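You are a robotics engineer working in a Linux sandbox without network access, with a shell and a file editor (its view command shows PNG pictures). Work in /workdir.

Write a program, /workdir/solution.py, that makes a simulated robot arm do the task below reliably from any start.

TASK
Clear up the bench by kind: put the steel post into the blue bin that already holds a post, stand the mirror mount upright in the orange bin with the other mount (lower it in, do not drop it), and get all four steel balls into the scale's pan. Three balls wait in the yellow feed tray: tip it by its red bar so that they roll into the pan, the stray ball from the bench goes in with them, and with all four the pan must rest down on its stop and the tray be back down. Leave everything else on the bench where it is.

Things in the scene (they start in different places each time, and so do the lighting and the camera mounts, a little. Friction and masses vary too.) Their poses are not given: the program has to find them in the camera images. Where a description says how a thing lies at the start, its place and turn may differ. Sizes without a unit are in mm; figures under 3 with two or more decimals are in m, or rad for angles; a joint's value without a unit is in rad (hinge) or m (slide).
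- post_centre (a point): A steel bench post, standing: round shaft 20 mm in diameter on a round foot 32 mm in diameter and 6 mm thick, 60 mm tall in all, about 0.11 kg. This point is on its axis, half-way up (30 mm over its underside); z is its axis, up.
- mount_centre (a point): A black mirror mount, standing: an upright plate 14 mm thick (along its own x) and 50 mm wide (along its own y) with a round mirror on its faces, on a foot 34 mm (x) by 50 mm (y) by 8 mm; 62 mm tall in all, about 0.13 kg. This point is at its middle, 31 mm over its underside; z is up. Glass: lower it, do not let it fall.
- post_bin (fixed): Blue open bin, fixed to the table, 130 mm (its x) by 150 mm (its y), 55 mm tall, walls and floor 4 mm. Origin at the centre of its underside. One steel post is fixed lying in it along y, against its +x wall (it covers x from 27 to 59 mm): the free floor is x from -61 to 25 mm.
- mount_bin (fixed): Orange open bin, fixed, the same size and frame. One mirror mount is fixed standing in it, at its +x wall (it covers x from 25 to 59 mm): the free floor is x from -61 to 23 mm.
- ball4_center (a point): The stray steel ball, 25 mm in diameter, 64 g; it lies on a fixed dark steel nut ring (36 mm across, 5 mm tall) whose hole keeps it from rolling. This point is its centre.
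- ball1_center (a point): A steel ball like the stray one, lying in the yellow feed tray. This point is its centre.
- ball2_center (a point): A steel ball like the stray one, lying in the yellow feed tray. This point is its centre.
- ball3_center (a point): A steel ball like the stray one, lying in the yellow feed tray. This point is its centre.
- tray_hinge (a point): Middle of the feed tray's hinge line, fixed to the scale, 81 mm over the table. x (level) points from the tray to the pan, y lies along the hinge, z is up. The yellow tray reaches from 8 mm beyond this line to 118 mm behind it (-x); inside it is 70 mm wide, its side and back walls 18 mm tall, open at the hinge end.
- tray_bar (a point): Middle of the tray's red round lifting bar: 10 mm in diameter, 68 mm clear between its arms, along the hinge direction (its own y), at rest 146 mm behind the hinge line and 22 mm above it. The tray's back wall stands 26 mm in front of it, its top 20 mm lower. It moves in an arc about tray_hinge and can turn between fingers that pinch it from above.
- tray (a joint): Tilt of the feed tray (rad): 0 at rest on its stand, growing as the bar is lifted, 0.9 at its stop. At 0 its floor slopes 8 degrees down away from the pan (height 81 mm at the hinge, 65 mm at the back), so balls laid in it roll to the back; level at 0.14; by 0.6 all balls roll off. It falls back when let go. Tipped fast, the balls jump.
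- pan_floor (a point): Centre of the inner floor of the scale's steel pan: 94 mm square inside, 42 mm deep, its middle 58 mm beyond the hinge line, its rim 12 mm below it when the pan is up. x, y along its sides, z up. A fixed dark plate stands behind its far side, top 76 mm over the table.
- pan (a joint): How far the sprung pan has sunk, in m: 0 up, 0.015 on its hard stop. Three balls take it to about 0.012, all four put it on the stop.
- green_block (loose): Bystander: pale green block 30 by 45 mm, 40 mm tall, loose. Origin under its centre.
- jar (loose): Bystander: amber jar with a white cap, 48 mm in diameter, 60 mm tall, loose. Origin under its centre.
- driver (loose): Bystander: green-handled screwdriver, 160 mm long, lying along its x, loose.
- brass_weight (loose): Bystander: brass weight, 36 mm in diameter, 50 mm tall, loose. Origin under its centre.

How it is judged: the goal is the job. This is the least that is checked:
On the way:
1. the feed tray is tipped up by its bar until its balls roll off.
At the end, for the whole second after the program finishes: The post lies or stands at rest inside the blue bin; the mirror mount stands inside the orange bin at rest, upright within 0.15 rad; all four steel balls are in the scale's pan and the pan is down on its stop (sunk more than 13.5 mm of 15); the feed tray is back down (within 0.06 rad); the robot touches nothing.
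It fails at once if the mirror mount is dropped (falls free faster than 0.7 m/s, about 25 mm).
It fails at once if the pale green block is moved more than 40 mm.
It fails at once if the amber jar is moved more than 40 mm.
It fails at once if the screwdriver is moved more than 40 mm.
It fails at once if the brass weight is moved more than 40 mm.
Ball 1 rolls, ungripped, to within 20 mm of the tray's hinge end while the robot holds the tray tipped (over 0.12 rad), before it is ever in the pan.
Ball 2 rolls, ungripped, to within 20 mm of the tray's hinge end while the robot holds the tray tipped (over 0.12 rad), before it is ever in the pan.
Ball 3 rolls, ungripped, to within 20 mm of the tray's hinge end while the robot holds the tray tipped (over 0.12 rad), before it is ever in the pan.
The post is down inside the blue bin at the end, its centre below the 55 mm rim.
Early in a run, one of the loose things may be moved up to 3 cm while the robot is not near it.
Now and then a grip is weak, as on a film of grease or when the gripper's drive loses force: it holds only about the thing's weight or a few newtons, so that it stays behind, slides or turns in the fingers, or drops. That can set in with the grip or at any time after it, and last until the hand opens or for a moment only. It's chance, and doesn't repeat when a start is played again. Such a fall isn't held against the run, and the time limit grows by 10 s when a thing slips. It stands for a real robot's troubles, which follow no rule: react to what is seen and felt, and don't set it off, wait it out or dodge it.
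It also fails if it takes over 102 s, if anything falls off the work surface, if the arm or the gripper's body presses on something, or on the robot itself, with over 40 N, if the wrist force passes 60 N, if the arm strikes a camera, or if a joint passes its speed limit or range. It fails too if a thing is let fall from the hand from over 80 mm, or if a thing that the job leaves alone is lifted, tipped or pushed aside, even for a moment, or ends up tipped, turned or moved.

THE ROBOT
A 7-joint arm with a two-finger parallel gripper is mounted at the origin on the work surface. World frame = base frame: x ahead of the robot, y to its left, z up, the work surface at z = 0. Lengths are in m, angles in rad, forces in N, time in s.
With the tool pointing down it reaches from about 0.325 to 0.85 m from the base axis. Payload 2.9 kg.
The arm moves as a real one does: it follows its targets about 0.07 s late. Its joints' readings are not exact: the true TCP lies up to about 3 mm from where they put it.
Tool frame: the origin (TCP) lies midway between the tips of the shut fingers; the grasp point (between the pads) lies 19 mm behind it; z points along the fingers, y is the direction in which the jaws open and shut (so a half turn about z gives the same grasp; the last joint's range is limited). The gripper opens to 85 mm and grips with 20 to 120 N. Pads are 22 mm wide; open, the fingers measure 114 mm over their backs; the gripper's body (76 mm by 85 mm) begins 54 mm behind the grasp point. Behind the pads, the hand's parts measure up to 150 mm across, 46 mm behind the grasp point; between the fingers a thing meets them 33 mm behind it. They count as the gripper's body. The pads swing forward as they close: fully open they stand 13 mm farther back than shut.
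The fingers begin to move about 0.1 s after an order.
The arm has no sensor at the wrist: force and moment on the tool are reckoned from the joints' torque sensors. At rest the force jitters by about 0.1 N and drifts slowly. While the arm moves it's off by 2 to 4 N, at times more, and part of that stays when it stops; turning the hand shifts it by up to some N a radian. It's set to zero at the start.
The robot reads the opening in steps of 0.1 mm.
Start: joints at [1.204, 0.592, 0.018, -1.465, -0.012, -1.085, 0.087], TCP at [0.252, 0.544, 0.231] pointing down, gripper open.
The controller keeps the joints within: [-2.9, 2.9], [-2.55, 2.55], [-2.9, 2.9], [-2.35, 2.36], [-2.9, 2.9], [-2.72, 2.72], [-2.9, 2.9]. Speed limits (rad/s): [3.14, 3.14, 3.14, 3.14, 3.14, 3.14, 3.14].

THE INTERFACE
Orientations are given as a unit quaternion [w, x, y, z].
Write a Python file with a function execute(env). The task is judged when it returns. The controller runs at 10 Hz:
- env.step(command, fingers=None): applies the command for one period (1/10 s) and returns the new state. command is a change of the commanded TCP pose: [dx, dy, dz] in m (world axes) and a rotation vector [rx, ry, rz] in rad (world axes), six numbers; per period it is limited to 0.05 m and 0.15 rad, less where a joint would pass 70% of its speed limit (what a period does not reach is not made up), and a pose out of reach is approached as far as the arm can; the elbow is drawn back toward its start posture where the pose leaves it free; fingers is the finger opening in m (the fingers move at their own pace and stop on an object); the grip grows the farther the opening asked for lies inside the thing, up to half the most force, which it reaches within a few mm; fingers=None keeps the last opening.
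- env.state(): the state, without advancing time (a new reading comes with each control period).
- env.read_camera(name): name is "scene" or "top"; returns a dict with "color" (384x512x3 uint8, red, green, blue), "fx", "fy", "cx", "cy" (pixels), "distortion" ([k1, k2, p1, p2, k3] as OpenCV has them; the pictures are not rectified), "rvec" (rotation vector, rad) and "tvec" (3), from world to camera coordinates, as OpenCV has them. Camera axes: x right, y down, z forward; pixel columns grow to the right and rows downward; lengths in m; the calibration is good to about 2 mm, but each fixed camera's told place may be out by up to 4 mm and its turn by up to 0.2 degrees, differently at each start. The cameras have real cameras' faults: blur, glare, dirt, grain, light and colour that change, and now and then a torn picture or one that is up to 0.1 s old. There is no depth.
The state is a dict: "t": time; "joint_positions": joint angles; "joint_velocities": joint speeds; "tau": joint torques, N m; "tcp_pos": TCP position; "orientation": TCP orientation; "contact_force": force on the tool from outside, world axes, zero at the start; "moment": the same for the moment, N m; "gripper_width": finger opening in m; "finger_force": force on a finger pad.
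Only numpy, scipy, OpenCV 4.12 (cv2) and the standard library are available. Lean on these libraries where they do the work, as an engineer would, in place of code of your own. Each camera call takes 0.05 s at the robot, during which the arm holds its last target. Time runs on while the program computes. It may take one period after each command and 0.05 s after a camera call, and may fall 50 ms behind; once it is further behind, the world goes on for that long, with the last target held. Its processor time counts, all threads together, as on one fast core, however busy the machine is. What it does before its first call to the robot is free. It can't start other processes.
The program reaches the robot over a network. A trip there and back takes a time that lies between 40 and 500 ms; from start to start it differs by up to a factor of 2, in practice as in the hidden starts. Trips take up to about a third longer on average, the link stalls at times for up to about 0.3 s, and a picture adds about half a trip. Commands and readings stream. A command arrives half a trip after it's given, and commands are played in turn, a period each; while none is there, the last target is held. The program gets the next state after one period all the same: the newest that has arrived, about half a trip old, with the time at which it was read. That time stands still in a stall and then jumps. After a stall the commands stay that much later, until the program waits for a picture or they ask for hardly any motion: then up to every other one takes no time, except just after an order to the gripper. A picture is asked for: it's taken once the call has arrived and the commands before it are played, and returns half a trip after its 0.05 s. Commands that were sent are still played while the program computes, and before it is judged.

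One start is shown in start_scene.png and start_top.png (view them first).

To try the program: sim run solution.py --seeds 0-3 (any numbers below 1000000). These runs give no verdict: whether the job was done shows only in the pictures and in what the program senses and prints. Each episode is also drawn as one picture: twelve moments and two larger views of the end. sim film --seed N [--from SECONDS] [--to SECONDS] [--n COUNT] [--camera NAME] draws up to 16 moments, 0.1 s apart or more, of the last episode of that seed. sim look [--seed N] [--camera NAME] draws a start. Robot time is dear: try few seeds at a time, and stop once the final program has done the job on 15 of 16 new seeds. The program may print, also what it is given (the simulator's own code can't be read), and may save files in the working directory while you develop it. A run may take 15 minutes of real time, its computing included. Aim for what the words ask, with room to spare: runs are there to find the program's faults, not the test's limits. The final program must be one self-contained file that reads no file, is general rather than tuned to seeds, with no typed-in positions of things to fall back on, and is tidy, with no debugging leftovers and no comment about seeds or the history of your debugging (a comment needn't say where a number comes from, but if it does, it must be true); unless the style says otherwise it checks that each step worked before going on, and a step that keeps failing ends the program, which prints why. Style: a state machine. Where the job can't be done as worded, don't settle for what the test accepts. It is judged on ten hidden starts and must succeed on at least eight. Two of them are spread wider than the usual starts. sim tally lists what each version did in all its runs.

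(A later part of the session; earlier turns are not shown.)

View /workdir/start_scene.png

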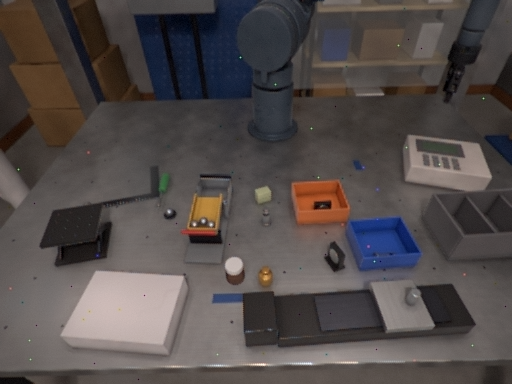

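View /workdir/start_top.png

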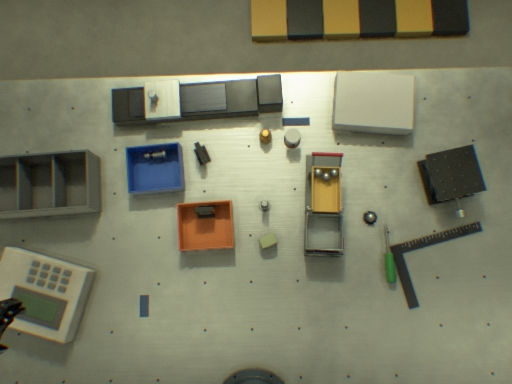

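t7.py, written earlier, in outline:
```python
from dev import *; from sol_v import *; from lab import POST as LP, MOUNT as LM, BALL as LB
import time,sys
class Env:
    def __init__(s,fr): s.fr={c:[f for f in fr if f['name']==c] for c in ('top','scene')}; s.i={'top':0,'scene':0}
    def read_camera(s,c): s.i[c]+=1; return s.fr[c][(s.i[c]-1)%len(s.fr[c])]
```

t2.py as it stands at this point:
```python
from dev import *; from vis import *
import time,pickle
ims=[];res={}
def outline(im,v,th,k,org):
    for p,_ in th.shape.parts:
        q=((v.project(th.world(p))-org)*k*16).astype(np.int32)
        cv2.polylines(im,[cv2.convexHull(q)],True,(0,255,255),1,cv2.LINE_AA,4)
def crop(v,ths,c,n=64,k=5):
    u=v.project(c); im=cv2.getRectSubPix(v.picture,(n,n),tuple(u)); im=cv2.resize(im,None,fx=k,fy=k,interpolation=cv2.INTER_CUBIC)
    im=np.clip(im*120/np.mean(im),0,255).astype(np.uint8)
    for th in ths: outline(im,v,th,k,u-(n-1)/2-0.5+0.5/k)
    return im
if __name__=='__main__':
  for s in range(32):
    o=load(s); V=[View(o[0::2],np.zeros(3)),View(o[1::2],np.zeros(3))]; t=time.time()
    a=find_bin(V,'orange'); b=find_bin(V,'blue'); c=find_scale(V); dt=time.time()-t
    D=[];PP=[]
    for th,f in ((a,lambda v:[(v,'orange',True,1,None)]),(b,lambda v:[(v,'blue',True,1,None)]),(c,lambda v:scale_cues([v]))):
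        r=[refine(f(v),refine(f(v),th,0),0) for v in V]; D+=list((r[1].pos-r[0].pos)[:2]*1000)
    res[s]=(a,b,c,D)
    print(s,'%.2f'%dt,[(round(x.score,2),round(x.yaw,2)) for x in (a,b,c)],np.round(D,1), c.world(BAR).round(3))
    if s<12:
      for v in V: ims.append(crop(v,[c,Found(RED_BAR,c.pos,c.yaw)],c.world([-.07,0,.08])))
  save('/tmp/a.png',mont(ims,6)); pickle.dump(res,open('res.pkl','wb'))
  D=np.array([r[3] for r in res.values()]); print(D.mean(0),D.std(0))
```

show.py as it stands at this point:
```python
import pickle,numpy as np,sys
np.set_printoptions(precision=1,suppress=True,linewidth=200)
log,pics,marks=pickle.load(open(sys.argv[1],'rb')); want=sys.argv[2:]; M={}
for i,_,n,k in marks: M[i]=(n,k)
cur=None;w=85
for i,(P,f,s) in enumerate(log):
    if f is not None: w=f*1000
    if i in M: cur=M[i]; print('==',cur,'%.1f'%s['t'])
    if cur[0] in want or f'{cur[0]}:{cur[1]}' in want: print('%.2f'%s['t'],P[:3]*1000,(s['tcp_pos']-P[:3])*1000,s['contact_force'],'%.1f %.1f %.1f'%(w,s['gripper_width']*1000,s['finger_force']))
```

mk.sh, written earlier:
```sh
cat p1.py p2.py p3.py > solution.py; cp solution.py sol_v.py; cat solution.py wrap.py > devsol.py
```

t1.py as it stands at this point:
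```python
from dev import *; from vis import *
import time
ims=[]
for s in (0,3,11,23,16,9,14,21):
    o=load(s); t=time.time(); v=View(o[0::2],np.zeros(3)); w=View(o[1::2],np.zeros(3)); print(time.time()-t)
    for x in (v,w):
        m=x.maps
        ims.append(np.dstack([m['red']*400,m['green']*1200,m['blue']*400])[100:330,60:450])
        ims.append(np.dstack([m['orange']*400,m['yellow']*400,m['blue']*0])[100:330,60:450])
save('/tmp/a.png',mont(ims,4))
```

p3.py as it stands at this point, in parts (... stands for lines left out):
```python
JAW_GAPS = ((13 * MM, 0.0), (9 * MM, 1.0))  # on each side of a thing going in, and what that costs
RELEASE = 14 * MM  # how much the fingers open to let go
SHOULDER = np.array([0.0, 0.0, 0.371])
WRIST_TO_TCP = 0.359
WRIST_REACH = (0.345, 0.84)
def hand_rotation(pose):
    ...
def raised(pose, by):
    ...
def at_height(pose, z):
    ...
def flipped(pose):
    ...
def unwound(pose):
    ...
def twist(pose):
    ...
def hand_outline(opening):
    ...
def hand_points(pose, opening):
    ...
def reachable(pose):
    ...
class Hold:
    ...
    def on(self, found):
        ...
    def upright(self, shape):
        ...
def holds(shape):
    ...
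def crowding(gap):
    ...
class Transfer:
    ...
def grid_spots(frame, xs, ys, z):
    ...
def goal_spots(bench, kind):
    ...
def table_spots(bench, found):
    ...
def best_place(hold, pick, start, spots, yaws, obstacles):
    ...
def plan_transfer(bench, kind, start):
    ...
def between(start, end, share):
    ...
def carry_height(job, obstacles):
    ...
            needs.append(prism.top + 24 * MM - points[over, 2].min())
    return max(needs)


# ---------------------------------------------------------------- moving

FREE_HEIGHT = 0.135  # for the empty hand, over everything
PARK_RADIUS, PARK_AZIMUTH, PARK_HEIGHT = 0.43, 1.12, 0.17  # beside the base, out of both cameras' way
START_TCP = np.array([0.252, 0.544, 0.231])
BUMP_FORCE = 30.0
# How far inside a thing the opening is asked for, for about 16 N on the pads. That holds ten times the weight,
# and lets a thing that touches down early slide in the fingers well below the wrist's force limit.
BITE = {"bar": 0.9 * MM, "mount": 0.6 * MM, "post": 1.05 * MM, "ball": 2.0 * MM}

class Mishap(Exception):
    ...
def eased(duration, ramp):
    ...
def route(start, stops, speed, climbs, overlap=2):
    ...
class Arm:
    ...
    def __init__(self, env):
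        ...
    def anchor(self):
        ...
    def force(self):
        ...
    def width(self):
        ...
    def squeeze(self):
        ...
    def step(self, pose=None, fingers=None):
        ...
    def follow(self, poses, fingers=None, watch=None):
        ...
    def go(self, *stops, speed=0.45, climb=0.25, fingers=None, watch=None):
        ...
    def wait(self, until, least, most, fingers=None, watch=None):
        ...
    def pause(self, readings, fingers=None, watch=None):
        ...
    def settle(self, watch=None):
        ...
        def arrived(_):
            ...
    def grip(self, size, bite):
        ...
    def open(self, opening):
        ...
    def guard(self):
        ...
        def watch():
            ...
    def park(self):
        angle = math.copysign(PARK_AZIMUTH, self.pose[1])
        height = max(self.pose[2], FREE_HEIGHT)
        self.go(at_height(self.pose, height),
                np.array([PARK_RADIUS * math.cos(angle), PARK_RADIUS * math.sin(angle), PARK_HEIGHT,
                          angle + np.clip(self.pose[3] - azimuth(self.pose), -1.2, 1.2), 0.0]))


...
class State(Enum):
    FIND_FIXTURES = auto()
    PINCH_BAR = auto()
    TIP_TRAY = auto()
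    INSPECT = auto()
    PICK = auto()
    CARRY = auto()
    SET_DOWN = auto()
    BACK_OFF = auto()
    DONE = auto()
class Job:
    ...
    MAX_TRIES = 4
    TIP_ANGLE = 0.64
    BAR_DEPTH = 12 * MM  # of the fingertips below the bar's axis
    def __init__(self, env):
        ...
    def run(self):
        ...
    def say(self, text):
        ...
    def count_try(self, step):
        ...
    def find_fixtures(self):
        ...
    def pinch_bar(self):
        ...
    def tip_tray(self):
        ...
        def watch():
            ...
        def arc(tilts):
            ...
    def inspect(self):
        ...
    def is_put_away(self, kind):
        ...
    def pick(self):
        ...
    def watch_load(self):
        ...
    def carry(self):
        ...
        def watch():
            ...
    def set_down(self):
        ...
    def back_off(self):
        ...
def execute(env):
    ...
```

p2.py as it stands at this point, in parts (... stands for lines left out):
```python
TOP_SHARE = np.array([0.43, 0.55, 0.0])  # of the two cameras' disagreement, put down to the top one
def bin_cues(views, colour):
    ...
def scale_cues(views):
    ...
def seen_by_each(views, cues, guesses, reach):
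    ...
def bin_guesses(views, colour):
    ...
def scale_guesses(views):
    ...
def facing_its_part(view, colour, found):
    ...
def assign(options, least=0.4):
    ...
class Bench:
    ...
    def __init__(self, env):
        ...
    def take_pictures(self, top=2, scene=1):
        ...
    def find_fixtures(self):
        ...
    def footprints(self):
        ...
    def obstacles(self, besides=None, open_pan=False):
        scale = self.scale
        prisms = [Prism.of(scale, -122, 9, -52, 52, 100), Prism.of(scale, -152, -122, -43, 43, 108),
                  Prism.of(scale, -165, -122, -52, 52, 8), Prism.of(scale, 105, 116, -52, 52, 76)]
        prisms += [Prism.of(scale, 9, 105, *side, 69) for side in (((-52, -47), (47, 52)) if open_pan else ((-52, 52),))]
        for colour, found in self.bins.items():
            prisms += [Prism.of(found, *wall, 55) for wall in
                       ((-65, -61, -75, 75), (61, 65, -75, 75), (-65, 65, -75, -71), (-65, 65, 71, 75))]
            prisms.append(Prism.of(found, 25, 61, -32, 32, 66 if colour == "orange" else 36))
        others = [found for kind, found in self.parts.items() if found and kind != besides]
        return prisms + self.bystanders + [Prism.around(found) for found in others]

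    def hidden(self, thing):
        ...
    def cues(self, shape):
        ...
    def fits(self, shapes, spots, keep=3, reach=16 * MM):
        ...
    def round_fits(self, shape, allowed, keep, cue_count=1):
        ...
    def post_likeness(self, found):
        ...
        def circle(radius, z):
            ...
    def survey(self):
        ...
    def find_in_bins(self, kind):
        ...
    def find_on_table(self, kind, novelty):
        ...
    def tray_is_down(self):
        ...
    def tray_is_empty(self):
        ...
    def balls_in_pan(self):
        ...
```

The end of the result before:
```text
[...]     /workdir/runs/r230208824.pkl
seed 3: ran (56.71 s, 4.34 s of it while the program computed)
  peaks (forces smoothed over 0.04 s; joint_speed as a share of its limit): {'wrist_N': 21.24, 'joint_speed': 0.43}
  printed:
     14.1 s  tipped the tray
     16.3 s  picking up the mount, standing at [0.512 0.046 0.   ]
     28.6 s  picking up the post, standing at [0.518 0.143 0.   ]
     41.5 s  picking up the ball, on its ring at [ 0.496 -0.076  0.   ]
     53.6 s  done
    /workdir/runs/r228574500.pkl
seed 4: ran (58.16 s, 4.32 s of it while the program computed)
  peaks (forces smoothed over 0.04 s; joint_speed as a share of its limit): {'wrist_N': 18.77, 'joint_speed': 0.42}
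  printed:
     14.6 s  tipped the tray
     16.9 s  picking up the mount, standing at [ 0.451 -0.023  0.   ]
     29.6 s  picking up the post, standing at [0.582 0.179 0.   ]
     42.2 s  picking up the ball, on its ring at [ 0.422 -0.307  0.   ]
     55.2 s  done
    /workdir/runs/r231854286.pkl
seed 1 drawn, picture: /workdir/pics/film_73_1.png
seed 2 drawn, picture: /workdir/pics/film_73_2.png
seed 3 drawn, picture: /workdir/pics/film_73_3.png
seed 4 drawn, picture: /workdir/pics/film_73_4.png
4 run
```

```bash
cd /workdir; cat > rp.py <<'E'
from t7 import *
import glob
def looks(path):
    log,pics,marks=pickle.load(open(path,'rb'))
    idx=[m[1] for m in marks]+[len(pics)]
    out=[(m,pics[a:b]) for m,a,b in zip(marks,idx,idx[1:]) if b>a]
    b=Bench(Env(out[0][1])); b.take_pictures(2,2); b.find_fixtures()
    for m,p in out[1:]:
        b.env=Env(p); b.take_pictures(sum(x['name']=='top' for x in p),sum(x['name']=='scene' for x in p)); yield b,m,p
def ends(files,out='/tmp/e.png',n=3):
    ims=[]
    for f in files:
        im=cv2.imread(f); im=np.hstack([im[735:1060,70:480],im[800:1060,730:1140].repeat(1,0)[:0].reshape(0,410,3)[:0].reshape(325,0,3),cv2.resize(im[810:1010,750:1120],(600,325))]).copy()
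        cv2.putText(im,f.split('_')[-1][:-4],(5,20),0,.7,(0,0,255),2); ims.append(im)
    cv2.imwrite(out,mont(ims,2))
E
cat > t17.py <<'E'
from rp import *
from t2 import crop
ims=[]
for f in sorted(glob.glob('runs/*.pkl')):
    L=0
    for i,(b,m,p) in enumerate(looks(f)):
        if i in (0,3):
            ims+=[crop(v,[],b.scale.world([.058,0,.03]),48,5) for v in b.views]
        if i==3: ims+=[crop(v,[],x.world([0,0,.03]),60,4) for x in b.bins.values() for v in b.views]
    while len(ims)%8: ims.append(ims[0]*0)
save('/tmp/a.png',mont(ims,8))
ends(sorted(glob.glob('pics/film_73_*')))
E
python3 t17.py;  python3 show.py runs/r231854286.pkl pick:ball set_down:mount| tail -n +8
```

View /tmp/a.png

View /tmp/e.png

```text
25.86 [508.4 317.8  99. ] [0.  0.2 9.4] [3.5 4.5 0.4] 49.4 49.8 20.0
25.98 [508.4 317.8  90. ] [ 0.5  0.3 18.3] [2.7 5.8 0.2] 49.4 49.8 20.0
26.06 [508.4 317.8  81. ] [-0.3  0.  25.4] [ 2.7  5.3 -1.3] 49.4 49.8 20.0
26.19 [508.4 317.8  72. ] [ 0.2  1.7 25.2] [ 2.3  4.4 -2.3] 49.4 49.8 20.0
26.27 [508.4 317.8  63. ] [ 3.   2.4 26.5] [ 1.5  5.6 -1.3] 49.4 49.8 20.0
26.36 [508.4 317.8  54. ] [ 2.5  2.2 27.1] [ 0.5  4.8 -1.2] 49.4 49.8 20.0
26.47 [508.4 317.8  45. ] [ 0.8  1.1 25.2] [-0.2  4.3 -1.6] 49.4 49.8 20.0
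26.56 [508.4 317.8  37.4] [ 0.7  0.9 24.7] [ 3.   4.4 -0.2] 49.4 49.8 20.0
26.68 [508.4 317.8  32.7] [ 0.6  0.8 19. ] [ 0.4  6.6 -1. ] 49.4 49.8 20.0
26.79 [508.4 317.8  29.5] [ 0.2  0.6 11.9] [0.7 5.5 0.7] 49.4 49.8 20.0
26.89 [508.4 317.8  26.2] [-0.3  0.3  8.2] [ 1.7  6.5 -1.1] 49.4 49.8 20.0
26.98 [508.4 317.8  23.8] [-0.2  0.3  7.1] [ 1.   4.7 -0.3] 49.4 49.8 20.0
27.09 [508.4 317.8  23. ] [0.4 0.6 5.5] [2.5 5.5 2.6] 49.4 49.8 20.0
27.18 [508.4 317.8  23. ] [0.5 0.6 3.1] [2.9 5.5 1.4] 49.4 49.8 20.0
27.29 [508.4 317.8  23. ] [0.  0.4 0.5] [2.2 5.6 1. ] 49.4 49.8 20.0
27.34 [508.4 317.8  23. ] [-0.2  0.2 -0. ] [2.7 5.8 2. ] 64.0 49.8 20.0
27.48 [508.4 317.8  23. ] [-0.2  0.1  0.1] [2.6 5.7 1.2] 64.0 49.8 20.0
27.58 [508.4 317.8  23. ] [-0.4 -0.   0. ] [2.7 5.6 1.2] 64.0 49.8 20.0
27.67 [508.4 317.8  23. ] [-0.2 -0.   0.3] [2.6 5.5 2.7] 64.0 60.4 0.0
== ('inspect', 'mount') 27.8
== ('pick', 'post') 31.7
== ('carry', 'post') 36.1
== ('set_down', 'post') 38.8
== ('inspect', 'post') 40.7
== ('pick', 'ball') 43.9
43.90 [190.5 386.  169.8] [-2.9  1.6  0.4] [ 2.4  4.7 -0.9] 51.0 34.0 0.0
43.99 [203.  381.4 169.2] [-15.4   6.1   1. ] [ 2.6  4.7 -1. ] 51.0 34.0 0.0
44.11 [227.7 370.9 168. ] [-40.1  16.6   2.2] [ 2.4  4.8 -0.9] 51.0 39.9 0.0
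44.21 [260.8 354.  166.3] [-66.6  29.9   2.8] [-1.7  6.3 -1. ] 51.0 50.8 0.0
44.30 [295.4 332.2 164.5] [-85.3  42.1   2. ] [-3.3  7.   0.6] 51.0 51.0 0.0
44.40 [328.2 306.9 162.6] [-89.   54.2   1.9] [-1.6  5.4 -0.3] 51.0 51.0 0.0
44.51 [358.9 278.4 160.8] [-81.5  61.1   1.6] [1.1 4.4 0.9] 51.0 51.0 0.0
44.61 [387.  246.9 158.9] [-75.8  68.4   1.2] [ 1.7  6.5 -0.2] 51.0 51.0 0.0
44.68 [412.4 212.5 157.1] [-77.4  82.9   1.5] [-0.2  5.1 -2.4] 51.0 51.0 0.0
44.76 [434.7 175.5 155.3] [-77.3  98.2   1.9] [ 2.2  5.5 -1.2] 51.0 51.0 0.0
44.89 [453.6 136.2 153.4] [-64.   99.4   1.3] [-1.6  7.8 -0.2] 51.0 51.0 0.0
45.01 [468.9  94.9 151.6] [-51.6 101.6   1.1] [0.9 6.9 0.3] 51.0 51.0 0.0
45.11 [480.5  51.9 149.7] [-42.2 106.8   1.1] [2.  5.2 0.3] 51.0 51.0 0.0
45.22 [488.1   7.6 147.9] [-31.2 108.    0.7] [ 1.1  5.2 -0.3] 51.0 51.0 0.0
45.28 [491.5 -37.7 146.1] [-25.3 125.6   1.2] [ 2.3  6.8 -1.3] 51.0 51.0 0.0
45.39 [490.7 -83.5 144.2] [-13. 125.   1.] [ 2.9  7.4 -0.7] 51.0 51.0 0.0
45.50 [ 485.7 -129.5  142.4] [ -1.  123.3   0.8] [ 2.4  6.3 -1. ] 51.0 51.0 0.0
45.62 [ 476.3 -175.3  140.5] [ 10.5 116.5   0.3] [4.  7.3 0.3] 51.0 51.0 0.0
45.72 [ 462.5 -220.4  138.7] [ 21.4 116.1   0.2] [ 4.1  7.3 -0.1] 51.0 51.0 0.0
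45.81 [ 446.1 -260.8  137. ] [ 31.4 114.7   0.2] [4.2 6.7 0.9] 51.0 51.0 0.0
45.91 [ 432.  -289.5  135.8] [34.3 97.9 -0.4] [2.5 5.9 0.4] 51.0 51.0 0.0
46.01 [ 424.2 -303.5  135.2] [26.6 68.3 -1.5] [ 4.9  6.5 -2.2] 51.0 51.0 0.0
46.11 [ 422.2 -307.   135. ] [11.6 35.2 -2.8] [ 3.2  4.9 -2.2] 51.0 51.0 0.0
46.19 [ 422.2 -307.   135. ] [ 0.4 14.9 -3.6] [2.8 4.1 2.1] 51.0 51.0 0.0
46.30 [ 422.2 -307.   135. ] [-5.9  4.1 -3.6] [3.5 5.4 1.1] 51.0 51.0 0.0
46.40 [ 422.2 -307.   135. ] [-3.2  4.4 -4.1] [3.5 5.7 0.3] 51.0 51.0 0.0
46.48 [ 422.2 -307.   135. ] [-2.1  5.2 -4.7] [ 2.3  5.4 -1.3] 51.0 51.0 0.0
46.62 [ 422.2 -307.   135. ] [-1.8  4.  -4.4] [ 1.9  6.6 -0.9] 51.0 51.0 0.0
46.70 [ 422.2 -307.   135. ] [-0.8  2.7 -2.3] [4.  7.2 0.5] 51.0 51.0 0.0
46.81 [ 422.2 -307.   131.8] [0.4 1.4 3.2] [4.1 7.1 0.3] 51.0 51.0 0.0
46.88 [ 422.2 -307.   122.2] [ 1.1  0.8 13.8] [2.6 7.2 0.1] 51.0 51.0 0.0
46.96 [ 422.2 -307.   109.4] [ 1.7  0.3 27.2] [ 2.5  5.8 -0.9] 51.0 51.0 0.0
47.10 [ 422.2 -307.    96.5] [ 2.9 -0.6 36.8] [3.4 5.3 0.2] 51.0 51.0 0.0
47.21 [ 422.2 -307.    83.7] [ 4.3 -1.7 41.8] [4.2 5.3 2.5] 51.0 51.0 0.0
47.27 [ 422.2 -307.    71.9] [ 3.4 -1.3 44.5] [3.5 6.2 3. ] 51.0 51.0 0.0
47.38 [ 422.2 -307.    62.1] [ 0.8 -0.2 34.7] [4.  5.5 3.1] 51.0 51.0 0.0
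47.52 [ 422.2 -307.    53.2] [-2.1  0.9 27. ] [ 2.   4.7 -0.7] 51.0 51.0 0.0
47.61 [ 422.2 -307.    44.4] [ 0.3 -1.  34.6] [4.6 7.4 3.2] 51.0 51.0 0.0
47.71 [ 422.2 -307.    35.5] [ 1.3 -1.4 33.2] [ 4.4  6.  -0.1] 51.0 51.0 0.0
47.82 [ 422.2 -307.    26.7] [ 0.1  0.4 30. ] [4.1 6.7 0.4] 51.0 51.0 0.0
47.88 [ 422.2 -307.    17.8] [-0.2  0.4 32.6] [3.  6.9 1.3] 51.0 51.0 0.0
48.02 [ 422.2 -307.    11.2] [ 0.2  0.2 27.7] [4.7 5.9 1.4] 51.0 51.0 0.0
48.11 [ 422.2 -307.     9. ] [ 0.4  0.2 22. ] [ 1.7  4.8 -1.5] 51.0 51.0 0.0
48.21 [ 422.2 -307.     9. ] [ 0.4  0.3 13.2] [1.8 6.4 1.6] 51.0 51.0 0.0
48.32 [ 422.2 -307.     9. ] [-0.1  0.7  4.2] [ 4.5  7.1 -0.7] 29.0 51.0 0.0
48.40 [ 422.2 -307.     9. ] [-0.5  1.2 -0.2] [5.  5.5 1.2] 29.0 51.0 0.0
48.48 [ 422.2 -307.     9. ] [-0.4  1.3 -1.1] [6.5 6.1 1.6] 27.0 51.0 0.0
48.60 [ 422.2 -307.     9. ] [-0.3  1.6 -1.3] [4.9 5.9 2.1] 26.0 50.5 0.0
48.60 [ 422.2 -307.     9. ] [-0.3  1.6 -1.3] [4.9 5.9 2.1] 25.0 50.5 0.0
48.81 [ 422.2 -307.     9. ] [-0.5  1.6 -1.7] [ 7.4 10.2  3.5] 23.0 27.8 2.6
48.90 [ 422.2 -307.     9. ] [-0.1  2.  -1.9] [ 8.2 10.5  4.3] 23.0 26.6 3.4
48.99 [ 422.2 -307.     9. ] [ 0.1  2.2 -2.1] [8.2 9.8 4.7] 23.0 26.1 2.8
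49.08 [ 422.2 -307.     9. ] [ 0.5  2.4 -2.3] [ 8.  11.1  5.2] 23.0 25.1 3.3
49.20 [ 422.2 -307.     9. ] [ 0.7  2.6 -2.3] [ 9.7 12.9  9.5] 23.0 23.4 18.0
== ('carry', 'ball') 49.3
== ('set_down', 'ball') 51.5
== ('inspect', 'ball') 53.3
```

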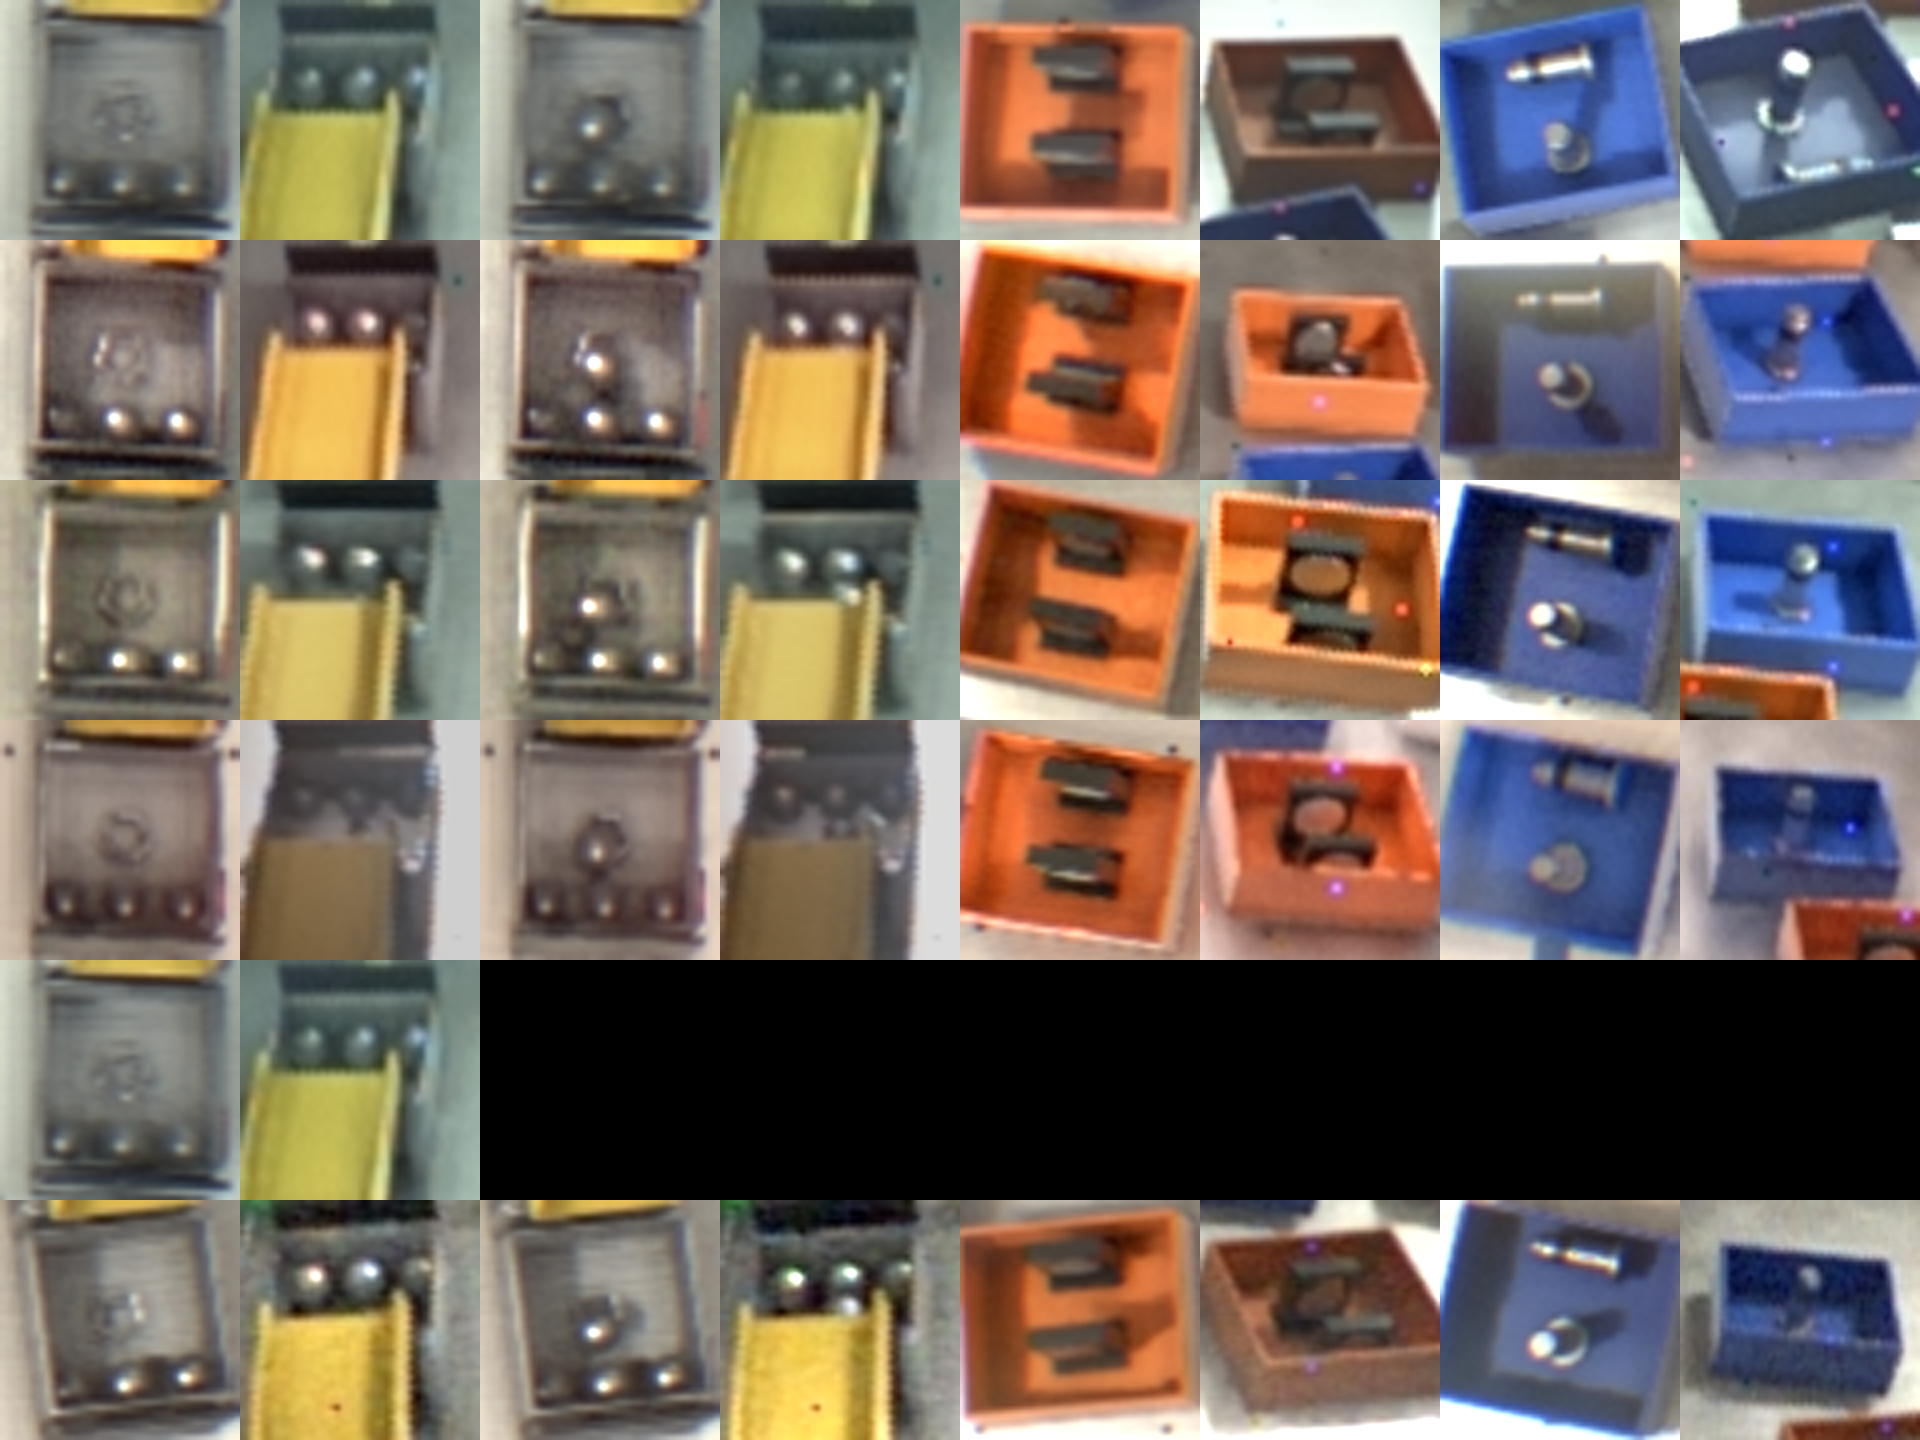

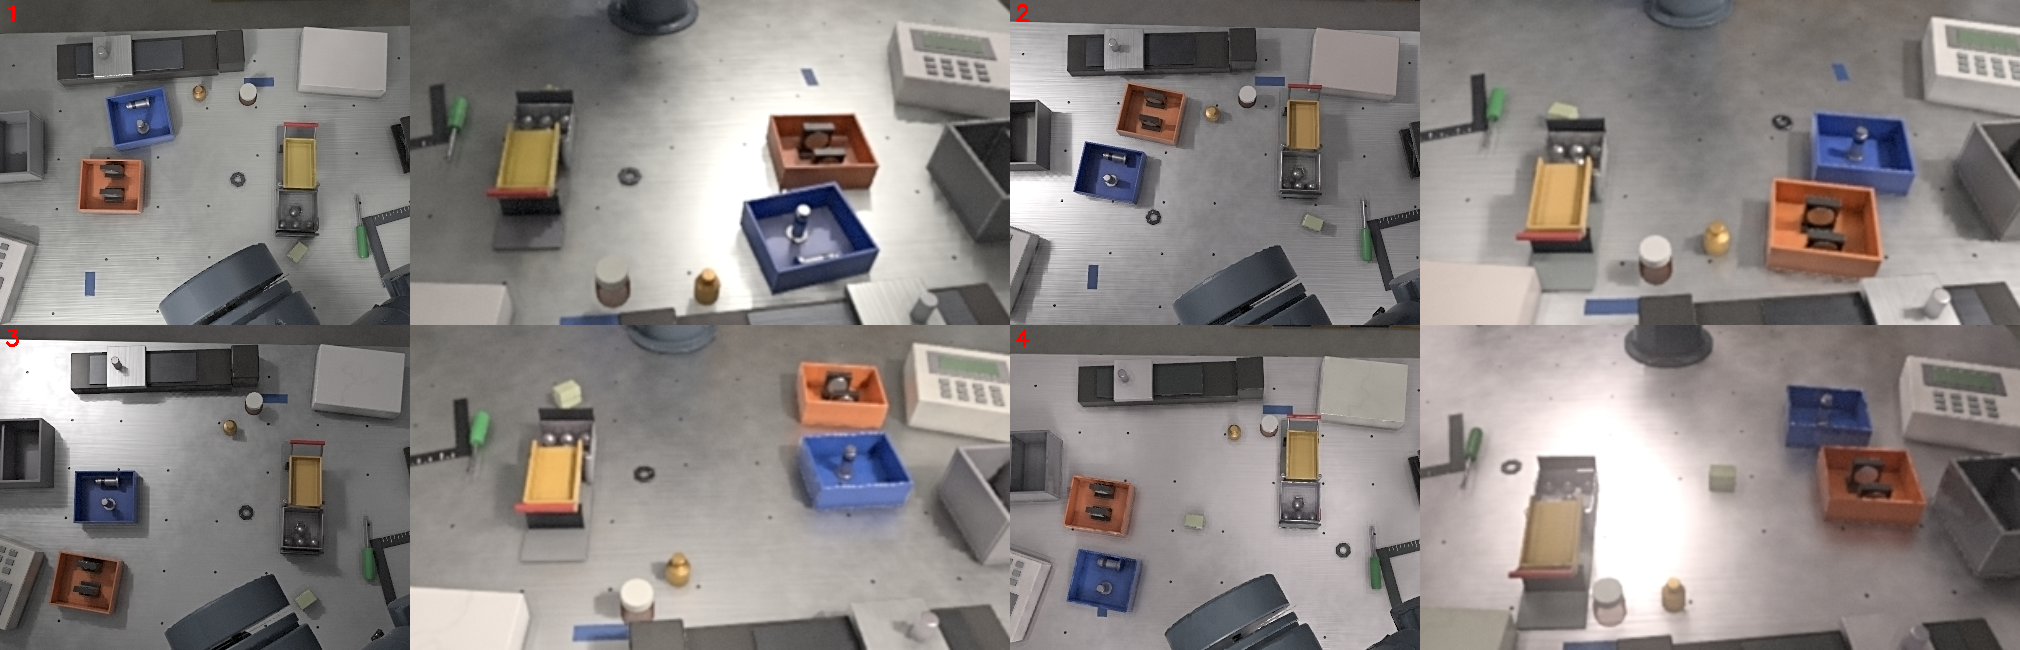

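```bash
cd /workdir; python3 - <<'E'
s=open('p3.py').read()
def rep(a,b):
    global s
    assert a in s,a
    s=s.replace(a,b)
rep("0.43, 1.12, 0.17","0.44, 1.2, 0.17")
rep("        angle = math.copysign(PARK_AZIMUTH, self.pose[1])\n","        angle = PARK_AZIMUTH\n")
open('p3.py','w').write(s)
s=open('p2.py').read()
rep('''        prisms = [Prism.of(scale, -122, 9, -52, 52, 100), Prism.of(scale, -152, -122, -43, 43, 108),
                  Prism.of(scale, -165, -122, -52, 52, 8), Prism.of(scale, 105, 116, -52, 52, 76)]
        prisms += [Prism.of(scale, 9, 105, *side, 69) for''','''        prisms = [Prism.of(scale, *limits) for limits in
                  ((-122, 9, -40, 40, 100), (-152, -122, -43, 43, 108), (-8, 8, -52, 52, 88), (-105, -75, -50, 50, 68),
                   (-165, 9, -52, 52, 10), (105, 116, -52, 52, 76))]
        prisms += [Prism.of(scale, 9, 105, *side, 62) for''')
rep("((-52, -47), (47, 52)) if open_pan else ((-52, 52),)","((-51, -47), (47, 51)) if open_pan else ((-51, 51),)")
open('p2.py','w').write(s)
E
sh mk.sh; cat > t18.py <<'E'
from rp import *
from t2 import crop
b=Bench(Env(load(27))); b.take_pictures(2,2); b.find_fixtures(); b.take_pictures()
pl=b.post_likeness
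b.post_likeness=lambda f:(print(f.pos,round(f.score,2),round(pl(f),2)),pl(f))[1]
b.survey(); print(b.parts['post'].pos,[p.centre.round(2) for p in b.bystanders])
ims=[crop(v,[],b.parts['post'].pos,48,5) for v in b.views]
for s in (2,3):
    im=cv2.imread(f'pics/film_73_{s}.png')[...,::-1]; ims.append(cv2.resize(im[850:1000,760:910],(240,240),interpolation=cv2.INTER_CUBIC))
ims+=[ims[0]*0]*4
for f in sorted(glob.glob('runs/*.pkl')):
    for i,(b,m,p) in enumerate(looks(f)):
        if i==0: b.survey(); ring=b.ring
        if i in(0,3):
            print(f,i,[[round(search([Cue(v,'light')],replace(ring,shape=sh),[0],.003,.001).score,2) for sh in (BALL_ON_RING,RING,BALL)] for v in b.views])
            ims+=[crop(v,[],ring.pos,24,10) for v in b.views]
            G=shift_grid(.045,.0015)
            for v in b.views:
                m=score_map([Cue(v,'light')],Found(BALL,b.scale.world([.058,0,.014])),G@rot_z(b.scale.yaw).T)
                ims.append(cv2.resize(np.dstack([m.T]*3)*320,(240,240),interpolation=0))
save('/tmp/a.png',mont(ims,8))
E
python3 t18.py
```

View /tmp/a.png

```text
[ 0.2808 -0.4488  0.    ] 0.58 0.42
[0.3676 0.4484 0.    ] 0.49 0.54
[ 0.4818 -0.2642  0.    ] 0.65 0.49
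[ 0.3096 -0.4408  0.    ] 0.48 0.29
[ 0.3658 -0.4268  0.    ] 0.44 0.3
[ 0.4392 -0.2728  0.    ] 0.56 0.49
[ 0.4304 -0.4374  0.    ] 0.44 0.24
[0.5482 0.439  0.    ] 0.46 0.38
[0.3676 0.4484 0.    ] [array([ 0.38, -0.39,  0.01]), array([ 0.45, -0.02,  0.02]), array([0.73, 0.01, 0.02]), array([ 0.38, -0.39,  0.  ]), array([ 0.89, -0.18,  0.03])]
runs/r227430739.pkl 0 [[0.92, 0.95, 0.51], [0.91, 0.63, 0.63]]
runs/r227430739.pkl 3 [[0.97, 0.96, 0.62], [0.78, 0.94, 0.22]]
runs/r228574500.pkl 0 [[0.91, 0.92, 0.46], [0.83, 0.55, 0.52]]
runs/r228574500.pkl 3 [[0.97, 0.94, 0.63], [0.84, 0.93, 0.46]]
runs/r230208824.pkl 0 [[0.91, 0.9, 0.37], [0.75, 0.52, 0.22]]
runs/r230208824.pkl 3 [[0.97, 0.95, 0.6], [0.81, 0.87, 0.3]]
runs/r231854286.pkl 0 [[0.94, 0.96, 0.46], [0.93, 0.7, 0.74]]
runs/r231854286.pkl 3 [[0.98, 0.97, 0.58], [0.83, 0.9, 0.36]]
runs/r904128055.pkl 0 [[0.93, 0.95, 0.51], [0.91, 0.63, 0.63]]
runs/r928417108.pkl 0 [[0.84, 0.87, 0.38], [0.91, 0.61, 0.59]]
runs/r928417108.pkl 3 [[0.9, 0.92, 0.57], [0.77, 0.97, 0.46]]
```

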